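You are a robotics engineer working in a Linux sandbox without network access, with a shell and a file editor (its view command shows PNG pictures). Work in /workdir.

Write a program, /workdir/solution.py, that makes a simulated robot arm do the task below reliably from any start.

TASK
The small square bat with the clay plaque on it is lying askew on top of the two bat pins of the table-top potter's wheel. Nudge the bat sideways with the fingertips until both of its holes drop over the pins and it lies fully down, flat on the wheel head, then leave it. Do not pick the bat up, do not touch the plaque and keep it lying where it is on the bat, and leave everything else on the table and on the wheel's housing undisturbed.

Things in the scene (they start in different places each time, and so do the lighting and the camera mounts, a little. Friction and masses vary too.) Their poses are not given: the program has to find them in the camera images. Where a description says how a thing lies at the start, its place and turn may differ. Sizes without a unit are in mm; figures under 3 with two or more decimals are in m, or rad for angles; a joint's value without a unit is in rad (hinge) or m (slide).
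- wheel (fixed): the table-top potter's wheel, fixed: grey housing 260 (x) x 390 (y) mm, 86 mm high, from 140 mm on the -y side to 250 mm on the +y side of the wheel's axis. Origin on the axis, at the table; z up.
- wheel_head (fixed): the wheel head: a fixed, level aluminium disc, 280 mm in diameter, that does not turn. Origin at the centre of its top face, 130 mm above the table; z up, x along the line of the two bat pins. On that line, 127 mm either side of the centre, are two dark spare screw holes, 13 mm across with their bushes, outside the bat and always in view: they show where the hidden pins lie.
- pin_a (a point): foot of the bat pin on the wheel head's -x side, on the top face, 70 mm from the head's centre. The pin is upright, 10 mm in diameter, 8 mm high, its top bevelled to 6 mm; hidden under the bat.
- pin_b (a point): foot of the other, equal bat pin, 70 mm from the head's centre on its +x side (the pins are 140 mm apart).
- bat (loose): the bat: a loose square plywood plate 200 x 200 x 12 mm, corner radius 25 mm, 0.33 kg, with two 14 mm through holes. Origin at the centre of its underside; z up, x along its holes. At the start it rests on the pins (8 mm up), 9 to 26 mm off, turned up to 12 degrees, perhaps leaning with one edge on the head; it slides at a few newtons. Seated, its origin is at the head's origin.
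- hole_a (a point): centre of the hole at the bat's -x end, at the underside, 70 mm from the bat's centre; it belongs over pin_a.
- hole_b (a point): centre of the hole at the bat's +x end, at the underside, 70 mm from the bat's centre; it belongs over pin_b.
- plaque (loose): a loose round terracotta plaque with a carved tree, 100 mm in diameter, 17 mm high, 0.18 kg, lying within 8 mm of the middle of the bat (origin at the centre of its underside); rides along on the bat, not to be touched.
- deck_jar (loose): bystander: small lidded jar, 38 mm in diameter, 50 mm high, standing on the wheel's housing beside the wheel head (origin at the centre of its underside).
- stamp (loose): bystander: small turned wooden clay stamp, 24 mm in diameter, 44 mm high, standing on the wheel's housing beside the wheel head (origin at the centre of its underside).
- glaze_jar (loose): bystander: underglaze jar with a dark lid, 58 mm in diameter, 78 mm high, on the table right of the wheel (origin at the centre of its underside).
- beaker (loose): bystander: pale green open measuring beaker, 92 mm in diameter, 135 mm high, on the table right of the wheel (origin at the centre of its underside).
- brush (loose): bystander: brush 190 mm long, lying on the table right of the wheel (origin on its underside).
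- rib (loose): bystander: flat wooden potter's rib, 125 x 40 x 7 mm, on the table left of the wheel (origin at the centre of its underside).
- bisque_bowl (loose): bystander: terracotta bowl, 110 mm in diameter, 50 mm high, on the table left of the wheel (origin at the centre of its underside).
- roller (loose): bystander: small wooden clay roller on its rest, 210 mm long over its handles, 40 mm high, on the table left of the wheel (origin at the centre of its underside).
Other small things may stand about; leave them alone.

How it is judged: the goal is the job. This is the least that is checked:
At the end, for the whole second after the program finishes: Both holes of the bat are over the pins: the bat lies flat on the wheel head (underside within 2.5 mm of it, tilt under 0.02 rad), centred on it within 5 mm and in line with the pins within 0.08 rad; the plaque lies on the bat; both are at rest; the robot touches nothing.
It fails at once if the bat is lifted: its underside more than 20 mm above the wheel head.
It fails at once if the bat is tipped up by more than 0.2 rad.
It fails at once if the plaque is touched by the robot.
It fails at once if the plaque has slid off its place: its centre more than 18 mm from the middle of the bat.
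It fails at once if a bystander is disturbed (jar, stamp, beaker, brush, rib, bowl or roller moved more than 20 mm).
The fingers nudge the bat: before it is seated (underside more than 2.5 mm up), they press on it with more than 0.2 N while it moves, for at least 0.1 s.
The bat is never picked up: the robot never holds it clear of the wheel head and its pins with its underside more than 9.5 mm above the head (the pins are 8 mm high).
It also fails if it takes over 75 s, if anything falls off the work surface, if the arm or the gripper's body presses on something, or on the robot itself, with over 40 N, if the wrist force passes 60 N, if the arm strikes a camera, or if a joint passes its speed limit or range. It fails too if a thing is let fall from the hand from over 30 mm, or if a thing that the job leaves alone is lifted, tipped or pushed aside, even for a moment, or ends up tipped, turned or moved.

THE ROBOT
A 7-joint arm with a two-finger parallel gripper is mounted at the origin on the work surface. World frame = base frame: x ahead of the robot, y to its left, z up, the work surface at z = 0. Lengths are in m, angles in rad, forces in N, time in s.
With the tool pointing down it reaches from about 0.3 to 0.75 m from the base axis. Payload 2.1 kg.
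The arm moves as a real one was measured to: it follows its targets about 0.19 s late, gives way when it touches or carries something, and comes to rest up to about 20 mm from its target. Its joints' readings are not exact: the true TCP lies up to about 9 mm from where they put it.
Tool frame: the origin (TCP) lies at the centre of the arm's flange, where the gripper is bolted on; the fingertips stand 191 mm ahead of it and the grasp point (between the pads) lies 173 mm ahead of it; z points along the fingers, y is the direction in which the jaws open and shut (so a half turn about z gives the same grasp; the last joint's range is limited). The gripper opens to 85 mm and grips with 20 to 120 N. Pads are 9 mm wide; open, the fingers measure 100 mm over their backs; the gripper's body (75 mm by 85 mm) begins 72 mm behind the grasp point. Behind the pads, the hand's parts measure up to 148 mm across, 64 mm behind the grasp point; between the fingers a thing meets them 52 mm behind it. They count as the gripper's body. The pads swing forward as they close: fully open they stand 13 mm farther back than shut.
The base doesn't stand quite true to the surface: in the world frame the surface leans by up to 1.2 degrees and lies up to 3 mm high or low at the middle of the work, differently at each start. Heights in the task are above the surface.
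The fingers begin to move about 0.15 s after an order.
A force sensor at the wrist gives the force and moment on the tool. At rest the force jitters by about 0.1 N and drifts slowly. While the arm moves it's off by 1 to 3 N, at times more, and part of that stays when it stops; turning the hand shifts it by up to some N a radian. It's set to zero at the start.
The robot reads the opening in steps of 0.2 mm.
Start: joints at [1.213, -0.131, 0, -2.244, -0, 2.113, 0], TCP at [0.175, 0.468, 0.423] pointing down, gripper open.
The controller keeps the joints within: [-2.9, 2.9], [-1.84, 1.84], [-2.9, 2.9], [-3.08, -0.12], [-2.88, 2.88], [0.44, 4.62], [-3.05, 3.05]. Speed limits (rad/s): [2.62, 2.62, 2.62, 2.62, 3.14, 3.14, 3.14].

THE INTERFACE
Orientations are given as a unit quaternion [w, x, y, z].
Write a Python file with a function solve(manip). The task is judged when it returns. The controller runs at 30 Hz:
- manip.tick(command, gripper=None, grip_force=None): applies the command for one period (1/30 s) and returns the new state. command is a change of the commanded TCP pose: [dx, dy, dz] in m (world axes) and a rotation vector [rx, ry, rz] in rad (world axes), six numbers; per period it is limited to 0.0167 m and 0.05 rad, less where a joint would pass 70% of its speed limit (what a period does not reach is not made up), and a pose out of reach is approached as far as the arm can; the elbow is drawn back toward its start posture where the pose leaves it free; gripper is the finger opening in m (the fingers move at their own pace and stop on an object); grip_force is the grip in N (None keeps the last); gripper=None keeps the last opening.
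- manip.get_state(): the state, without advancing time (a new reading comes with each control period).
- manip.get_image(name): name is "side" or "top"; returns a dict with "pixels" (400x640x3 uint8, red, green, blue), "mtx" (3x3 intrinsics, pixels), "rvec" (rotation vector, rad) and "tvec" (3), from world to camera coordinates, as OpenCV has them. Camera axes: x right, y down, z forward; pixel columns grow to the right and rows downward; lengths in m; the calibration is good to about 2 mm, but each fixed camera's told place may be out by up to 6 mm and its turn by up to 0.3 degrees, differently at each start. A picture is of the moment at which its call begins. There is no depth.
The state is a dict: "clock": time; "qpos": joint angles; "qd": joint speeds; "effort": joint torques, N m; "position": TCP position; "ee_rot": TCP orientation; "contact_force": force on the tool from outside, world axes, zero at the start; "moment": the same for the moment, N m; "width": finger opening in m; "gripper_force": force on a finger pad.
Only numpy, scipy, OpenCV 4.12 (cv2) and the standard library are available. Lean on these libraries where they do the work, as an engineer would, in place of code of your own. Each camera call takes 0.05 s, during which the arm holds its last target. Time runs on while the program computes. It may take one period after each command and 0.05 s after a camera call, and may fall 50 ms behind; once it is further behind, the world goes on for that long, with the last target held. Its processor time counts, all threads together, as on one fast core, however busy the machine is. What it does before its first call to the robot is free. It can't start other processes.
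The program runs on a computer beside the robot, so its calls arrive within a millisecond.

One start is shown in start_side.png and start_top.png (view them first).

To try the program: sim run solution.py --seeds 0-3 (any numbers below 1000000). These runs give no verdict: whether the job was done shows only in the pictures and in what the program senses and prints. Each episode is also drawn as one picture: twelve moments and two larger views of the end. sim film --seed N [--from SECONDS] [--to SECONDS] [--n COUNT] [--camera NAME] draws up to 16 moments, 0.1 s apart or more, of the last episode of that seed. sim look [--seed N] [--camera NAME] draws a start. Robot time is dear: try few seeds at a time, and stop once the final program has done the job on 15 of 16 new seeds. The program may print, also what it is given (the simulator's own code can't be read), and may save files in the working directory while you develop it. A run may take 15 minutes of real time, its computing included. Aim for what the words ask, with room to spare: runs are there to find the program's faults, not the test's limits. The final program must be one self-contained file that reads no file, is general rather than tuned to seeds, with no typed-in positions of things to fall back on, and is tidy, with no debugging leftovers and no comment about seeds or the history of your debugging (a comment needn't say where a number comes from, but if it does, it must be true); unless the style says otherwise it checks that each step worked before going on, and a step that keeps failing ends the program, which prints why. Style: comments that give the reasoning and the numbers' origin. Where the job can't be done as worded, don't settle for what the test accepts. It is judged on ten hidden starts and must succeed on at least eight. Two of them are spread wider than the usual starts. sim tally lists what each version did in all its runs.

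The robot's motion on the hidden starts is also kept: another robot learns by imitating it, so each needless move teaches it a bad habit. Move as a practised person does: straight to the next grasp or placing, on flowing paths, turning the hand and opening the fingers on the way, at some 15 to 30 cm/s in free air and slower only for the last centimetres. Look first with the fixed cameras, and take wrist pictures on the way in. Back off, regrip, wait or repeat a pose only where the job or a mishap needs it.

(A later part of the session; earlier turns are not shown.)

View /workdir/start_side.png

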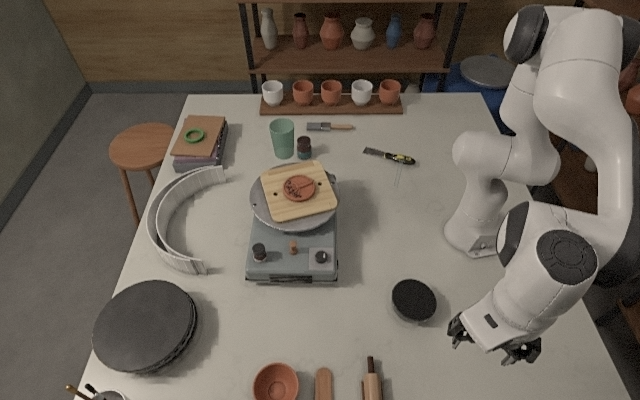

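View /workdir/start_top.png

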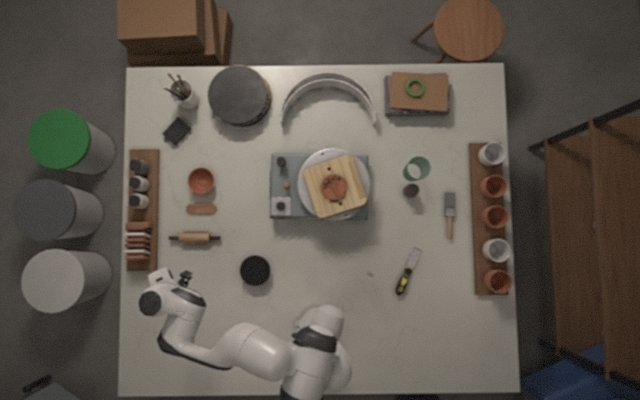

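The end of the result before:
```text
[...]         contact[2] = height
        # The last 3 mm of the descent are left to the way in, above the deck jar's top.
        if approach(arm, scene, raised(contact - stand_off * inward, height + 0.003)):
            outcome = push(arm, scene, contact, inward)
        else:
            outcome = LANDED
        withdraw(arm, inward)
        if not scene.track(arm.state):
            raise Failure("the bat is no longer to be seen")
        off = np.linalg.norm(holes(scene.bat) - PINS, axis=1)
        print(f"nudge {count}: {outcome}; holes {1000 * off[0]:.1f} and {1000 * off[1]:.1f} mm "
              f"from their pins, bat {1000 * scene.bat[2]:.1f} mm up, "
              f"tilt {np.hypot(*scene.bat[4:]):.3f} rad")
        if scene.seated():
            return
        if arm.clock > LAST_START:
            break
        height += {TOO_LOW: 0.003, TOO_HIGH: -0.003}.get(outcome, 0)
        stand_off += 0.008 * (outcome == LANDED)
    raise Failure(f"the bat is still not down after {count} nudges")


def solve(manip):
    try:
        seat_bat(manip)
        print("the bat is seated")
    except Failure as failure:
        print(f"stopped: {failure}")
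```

```bash
cd /workdir; cat > dev/tilt.py <<'E'
import sys,pickle;sys.path.insert(0,'.')
from solution import *
np.set_printoptions(precision=2,suppress=True,linewidth=200)
class M:
    def __init__(s,I):s.I=I;s.k=-1
    def get_image(s,n):s.k+=1;return s.I[s.k][2]
d=pickle.load(open('data/r_60_1.pkl','rb'));sc=Scene(M(d['I']));cam=sc.side;tiles=[]
for tr in [d['TR'][i] for i in (0,6,8,10)]:
    sc.bat=tr[1].copy();cam.load(d['I'][tr[7]-1][2]['pixels'])
    c=cam.project(sc.head[:3]);k=10;o=c-[48,40]
    im=cv2.warpAffine(cam.rgb*1.4,np.array([[k,0,-k*o[0]],[0,k,-k*o[1]]]),(960,720),flags=cv2.INTER_CUBIC).clip(0,255).astype(np.uint8)[...,::-1].copy()
    if tr is d['TR'][10]: sc.bat[2]=0;sc.bat[4:]=0
    for u in cam.project(sc.bat_points(np.r_[EDGE_TOP,EDGE_TOP[EDGE_ID==3]-BAT_T*UP])):cv2.circle(im,tuple(np.round((u-o)*k).astype(int)),2,(0,0,255),-1)
    tiles.append(im)
    t=np.arange(-4,7.1,1);uv=cam.project(sc.bat_points(EDGE_TOP[EDGE_ID==3]))[:,None]+np.c_[0*t,t]
    print(tr[0],'near grey',sample(cam.grey,uv).mean(0).round(),'yellow',sample(cam.yellow,uv).mean(0).round())
cv2.imwrite('/tmp/z.png',cv2.vconcat([cv2.hconcat(tiles[:2]),cv2.hconcat(tiles[2:])]))
E
python3 dev/tilt.py
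```

View /tmp/z.png

```text
4.0417 near grey [111. 107. 106. 109.  97.  81.  63.  46.  51.  55.  60.  70.] yellow [34. 34. 33. 32. 28. 24. 20. 15. 12. 10.  9.  8.]
5.4417 near grey [108. 105. 102. 105.  94.  73.  59.  56.  68.  75.  81.  88.] yellow [33. 32. 32. 30. 27. 23. 18. 14. 11.  9.  8.  8.]
5.9083 near grey [107. 103. 100. 104.  95.  77.  66.  63.  73.  80.  85.  92.] yellow [32. 32. 31. 30. 27. 23. 18. 14. 11.  9.  8.  8.]
7.275 near grey [116. 113. 114. 112.  85.  58.  65.  84.  94.  96. 101. 109.] yellow [34. 34. 33. 30. 26. 21. 16. 12. 10.  8.  8.  7.]
```

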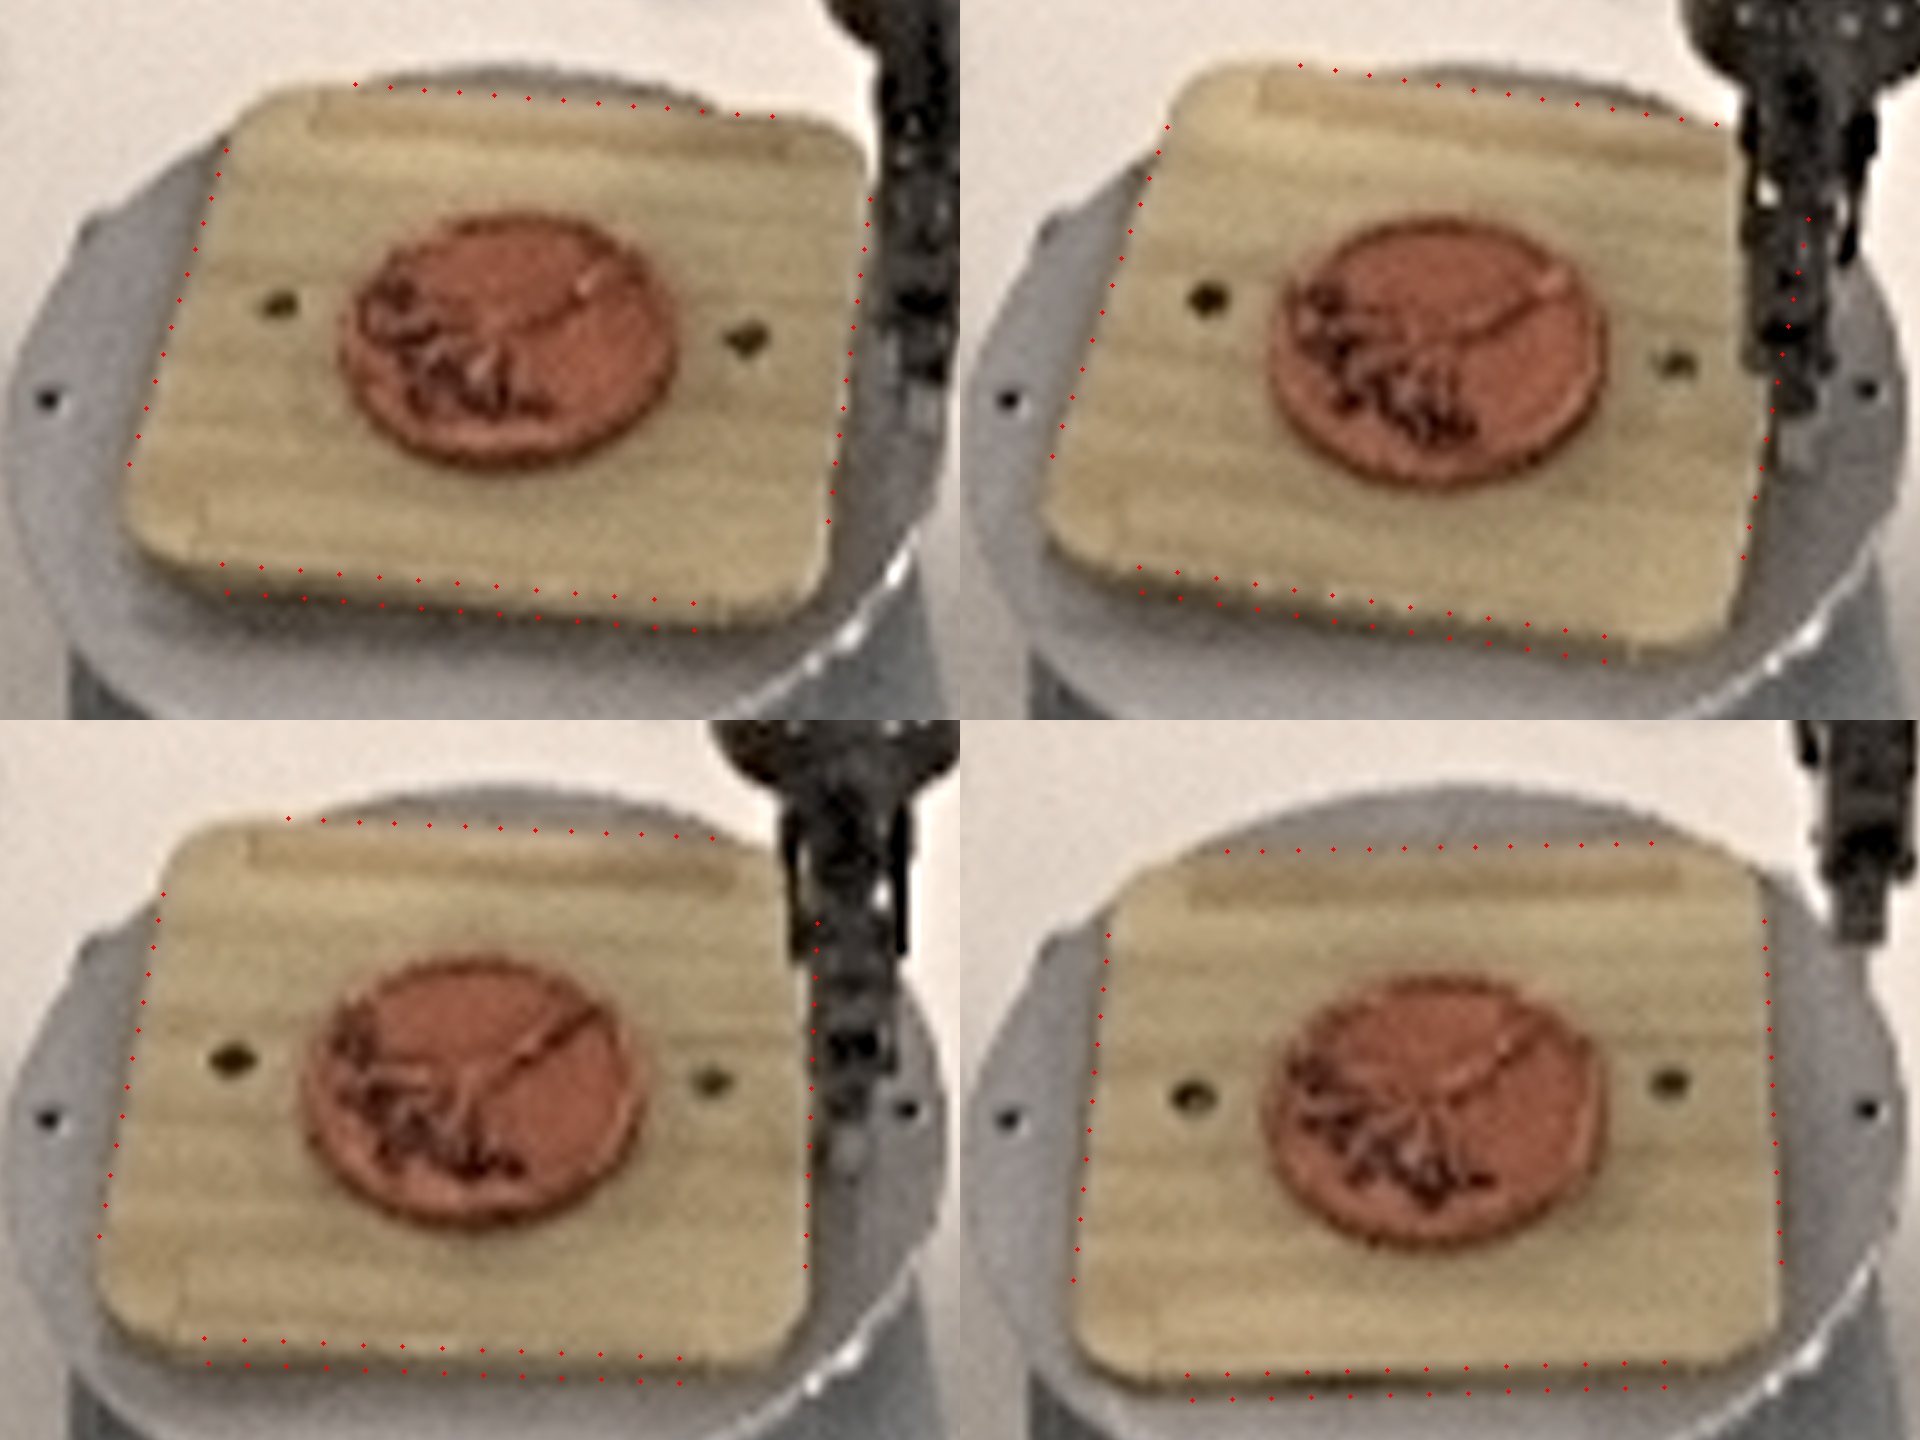

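```bash
cd /workdir; python3 - <<'E'
s=open('solution.py').read()
def rep(a,b):
    global s
    assert a in s,a
    s=s.replace(a,b)
rep('''        """With one hole still on its pin, the middle would be 4.7 mm up and the tilt 0.047."""
        return self.caught().all() and self.bat[2] < 0.0045 and np.hypot(*self.bat[4:]) < 0.022''',
'''        """Whether the bat is fully down.

        With one end still on its pin, the middle would be 4.7 mm up and the tilt 0.047 rad. A
        flat bat can read 2 mm and 0.018 rad, as the light on its side faces changes.
        """
        return self.caught().all() and self.bat[2] < 0.004 and np.hypot(*self.bat[4:]) < 0.03''')
rep('''(7 mm in radius, less the 3 mm of the pin's top).
''','''(7 mm in radius, less the 3 mm of the pin's top).
        The bat there then sinks from 8 mm to 1.4 mm, where that end meets the head.
''')
rep("< 0.0052)","< 0.005)")
rep("GOOD_LEVER = 0.035  # about a pin; swinging the bat round it then takes 3 to 6 N","GOOD_LEVER = 0.035  # about a pin: a quarter of the other pin's, so at most four times its drag")
rep("MAX_NUDGES = 6      # about 7 s each\nLAST_START = 60.0 ","MAX_NUDGES = 6      # one or two are normally enough\nLAST_START = 58.0 ")
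rep('''    # Fitted to the arm's joint torques over a logged move: springs and dampers on the joints
    # and on the flange's pose, the joints' friction (N m), and the delay of a command.''','''    # A model that matches the arm's joint torques over a logged move: springs and dampers on
    # the joints and on the flange's pose, the joints' friction (N m), and a command's delay.''')
rep('''    GAIN, INTEGRAL = 0.5, 1.5
    FF, EPS, BACK = 0.8, 0.02, 1.5
''','''    # Tuned on that model: the PI gains, and the rate (1/s) at which an error is driven out.
    GAIN, INTEGRAL, RETURN = 0.5, 1.5, 1.5
''')
rep('''        torque = ((self.JOINT_DAMPER + flange.T @ self.TOOL_DAMPER @ flange) @ speeds
                  + self.FF * self.FRICTION * np.tanh(speeds / self.EPS))
        return tip @ np.linalg.solve(self.JOINT_SPRING + flange.T @ self.TOOL_SPRING @ flange, torque)
''','''        spring = self.JOINT_SPRING + flange.T @ self.TOOL_SPRING @ flange
        damper = self.JOINT_DAMPER + flange.T @ self.TOOL_DAMPER @ flange
        # Friction is made up only in part, and fades out near rest, so that it never overshoots.
        friction = 0.8 * self.FRICTION * np.tanh(speeds / 0.02)
        return tip @ np.linalg.solve(spring, damper @ speeds + friction)
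'''.replace("so that it never overshoots","lest the joints chatter"))
rep("self.BACK * error","self.RETURN * error")
rep("self.wound = np.zeros(6)\n","self.integral = np.zeros(6)\n")
rep('''        self.wound = np.clip(self.wound + self.INTEGRAL * dt * np.clip(error, -bound, bound),
                             -6 * bound, 6 * bound)''','''        self.integral += self.INTEGRAL * dt * np.clip(error, -bound, bound)
        self.integral = np.clip(self.integral, -6 * bound, 6 * bound)''')
rep("self.GAIN * error + self.wound","self.GAIN * error + self.integral")
rep("arm.wound[:2] = 0   # what it gathered pressing on the bat","arm.integral[:2] = 0   # drop what it gathered while pressing on the bat")
rep('''

TOO_LOW, TOO_HIGH, LANDED = "stopped by the head's rim", "passed over the bat", "landed on the bat"

''','''
''')
rep('''def raised(pose, z):''','''# Mishaps for which the next nudge is placed differently.
TOO_LOW = "stopped short of the bat"
TOO_HIGH = "passed over the bat"
LANDED = "landed on the bat"


def raised(pose, z):''')
rep('''        speed = np.clip(1.3 * remaining, 0.009, 0.022)
''','''        speed = np.clip(1.3 * remaining, 0.012 if caught.any() else 0.009, 0.022)
''')
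rep("# Slow enough at the end that the bat moves 2 mm, its play on the pins, between looks.","# A look comes every 0.23 s. At the end the bat moves about its 2 mm of play in that time.")
rep('''        if merit < (-0.03 if caught.any() else -0.45):
''','''        # Give up only when far outside the cautious model: no lever left, or a move that pulls.
        if merit < (-0.03 if caught.any() else -0.45):
''')
rep('''        merit = levers(bat, tips, hole) / 0.3 - 0.08
''','''        merit = (levers(bat, tips, hole) - 0.024) / 0.3   # scaled to the range of the margins
''')
rep('''    merit = np.minimum(margin, 0.12) +''','''    # Once the margin is safe, more of it counts for less than finishing in one push.
    merit = np.minimum(margin, 0.12) +''')
rep('''def carried(points, pivot, shift, swing):
''','''def carried(points, pivot, shift, swing):
    """Where points fixed to the bat end up after a move."""
''')
rep('''    push = carried(middles[k], *(part[k] for part in moves)) - middles[k]
    inward = spin(inward, np.clip(np.arctan2(moment(inward, push), inward @ push), -0.5, 0.5)
                  * (normals[k, 0] @ normals[k, 1]))''','''    stroke = carried(middles[k], *(part[k] for part in moves)) - middles[k]
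    slant = np.clip(np.arctan2(moment(inward, stroke), inward @ stroke), -0.5, 0.5)
    inward = spin(inward, slant * (normals[k, 0] @ normals[k, 1]))''')
rep("# Come in along the push, but within 30 degrees of square to the edge.","# Come in along the stroke, but within 0.5 rad of square to an edge, and straight at a corner.")
rep('''        if min(contrasts) > 12 and''','''        # Accept a clear disc on which both views agree, within the stated errors added up.
        if min(contrasts) > 12 and''')
rep('''    def tip(self):
''','''    def tip(self):
        """The measured point between the fingertips, in the head's frame."""
''')
rep('''    def yaw(self):
''','''    def yaw(self):
        """The measured yaw on the head, within half a turn of the wanted one."""
''')
rep('''            span = max(''','''            # Turning at a mean of 0.9 rad/s peaks just under the 1.5 rad/s that a period allows.
            span = max(''')
rep('''        withdraw(arm, inward)
''','''        withdraw(arm, 0 * inward if outcome == LANDED else inward)
''')
rep('''            return TOO_HIGH
''','''            return TOO_HIGH   # and still short of the plaque
''')
rep('''            sights.append((cam, model, uv, normal, (slope > 0.5 * self.slope[cam]) / 0.4))''','''            # Weights are 1 / error in pixels: 0.4 on the outline, 1 on the glinting rim.
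            sights.append((cam, model, uv, normal, (slope > 0.5 * self.slope[cam]) / 0.4))''')
rep('''        self.slope = {}
''','''        self.slope = {}   # each camera's usual steepness of the bat's outline
''')
open('solution.py','w').write(s)
E
awk 'length>100{print FILENAME": "FNR": "length}' solution.py
mk(){ (cat solution.py; echo TOUCH=0; echo "$2"; cat dev/harness.py) > dev/t.py; echo "=== $3"; sim run dev/t.py --seeds $1 | grep -v -e drawn -e '^1 run'; }
rm data/r_*
mk 4 '
Camera.find_disc=lambda s,r:(np.zeros(2),0)' "cap never found, hand 10 mm lower than it reads"
mk 5 '
CAP=CAP+[0,0,-.009]' "hand 9 mm too high"
mk 3 '
_cc=choose_contact;_n=[0]
def choose_contact(sc,a):
    c,i=_cc(sc,a);_n[0]+=1
    return (c+.03*i if _n[0]==1 else c),i' "lands on the bat"
mk 139 '
_cc=choose_contact;_p=push;_n=[0]
def choose_contact(sc,a):
    _n[0]+=1;b=sc.bat
    if _n[0]==1: sc.bat=np.r_[spin(np.array([-.032,0]),-sc.head[3]),b[2],0,0,0]
    r=_cc(sc,a);sc.bat=b;print(np.round(r[0],3),sc.head_points(r[0][:3]));return r
def push(*a):return "skipped" if _n[0]==1 else _p(*a)' "nearest reach"
python3 dev/plot.py | sed 's/plaque.*push/push/'
```

```text
solution.py: 218: 101
solution.py: 675: 101
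=== cap never found, hand 10 mm lower than it reads
seed 4: ran (12.31 s, 0.17 s of it while the program computed)
  peaks (forces smoothed over 0.04 s; joint_speed as a share of its limit): {'wrist_N': 15.51, 'joint_speed': 0.21}
  printed:
    nudge 1: stopped short of the bat; holes 17.0 and 17.0 mm from their pins, bat 7.7 mm up, tilt 0.083 rad
    nudge 2: both holes dropped; holes 2.2 and 2.0 mm from their pins, bat 0.2 mm up, tilt 0.013 rad
    the bat is seated
    head [662.8 -51.3 126.3 863.4  -0.3   5. ] bat0 [-16.8  -2.1   7.9   0.3  80.1  -1.8] sighted [0. 0. 0.] t 11.0
    data/r_66_-5.pkl
=== hand 9 mm too high
seed 5: ran (16.93 s, 0.2 s of it while the program computed)
  peaks (forces smoothed over 0.04 s; joint_speed as a share of its limit): {'wrist_N': 2.23, 'joint_speed': 0.28}
  printed:
    nudge 1: passed over the bat; holes 13.3 and 26.8 mm from their pins, bat 6.9 mm up, tilt 0.071 rad
    nudge 2: passed over the bat; holes 9.3 and 21.5 mm from their pins, bat 7.1 mm up, tilt 0.074 rad
    nudge 3: both holes dropped; holes 2.8 and 2.0 mm from their pins, bat 1.6 mm up, tilt 0.010 rad
    the bat is seated
    head [554.4 151.6 131.3 195.7   6.4   1.9] bat0 [  -9.3  -17.8    6.8 -111.2   70.9    0.5] sighted [ -1.9   2.  -14. ] t 15.6
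    data/r_55_15.pkl
=== lands on the bat
seed 3: ran (12.22 s, 0.12 s of it while the program computed)
  peaks (forces smoothed over 0.04 s; joint_speed as a share of its limit): {'wrist_N': 7.18, 'joint_speed': 0.43}
  printed:
    nudge 1: landed on the bat; holes 21.4 and 33.5 mm from their pins, bat 6.7 mm up, tilt 0.073 rad
    nudge 2: both holes dropped; holes 2.2 and 1.6 mm from their pins, bat 0.5 mm up, tilt 0.006 rad
    the bat is seated
    head [ 533.5  -44.7  131.1 1082.6   -5.8  -10.8] bat0 [-16.7  13.7   7.    2.  -72.5  -0.5] sighted [-1.7  1.1 -1.6] t 10.9
    data/r_53_-4.pkl
=== nearest reach
seed 139: ran (11.84 s, 0.11 s of it while the program computed)
  peaks (forces smoothed over 0.04 s; joint_speed as a share of its limit): {'wrist_N': 4.11, 'joint_speed': 0.52}
  printed:
    [-0.   0.1  0.  -1.6  0.1] [ 0.3 -0.1  0.1]
    nudge 1: skipped; holes 16.9 and 28.7 mm from their pins, bat 7.4 mm up, tilt 0.081 rad
    [-0.1 -0.   0.  -0.2  0. ] [ 0.4 -0.2  0.1]
    nudge 2: both holes dropped; holes 1.9 and 1.1 mm from their pins, bat 1.5 mm up, tilt 0.016 rad
    the bat is seated
    head [ 448.5  -95.   129.3 1223.2   -7.     4.2] bat0 [ -17.9  -10.3    7.3 -162.7   78.3    0. ] sighted [-0.7  0.  -6. ] t 10.5
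    data/r_45_-10.pkl
data/r_45_-10.pkl push z 6.1..8.2 vmax 0.30 q7 1.81 q4 -2.91 -2.24
data/r_53_-4.pkl push z 5.3..9.5 vmax 0.30 q7 1.26 q4 -2.78 -2.24
data/r_55_15.pkl push z -0.8..9.3 vmax 0.30 q7 1.72 q4 -2.51 -2.09
data/r_66_-5.pkl push z 6.0..11.9 vmax 0.32 q7 1.26 q4 -2.58 -1.87
```

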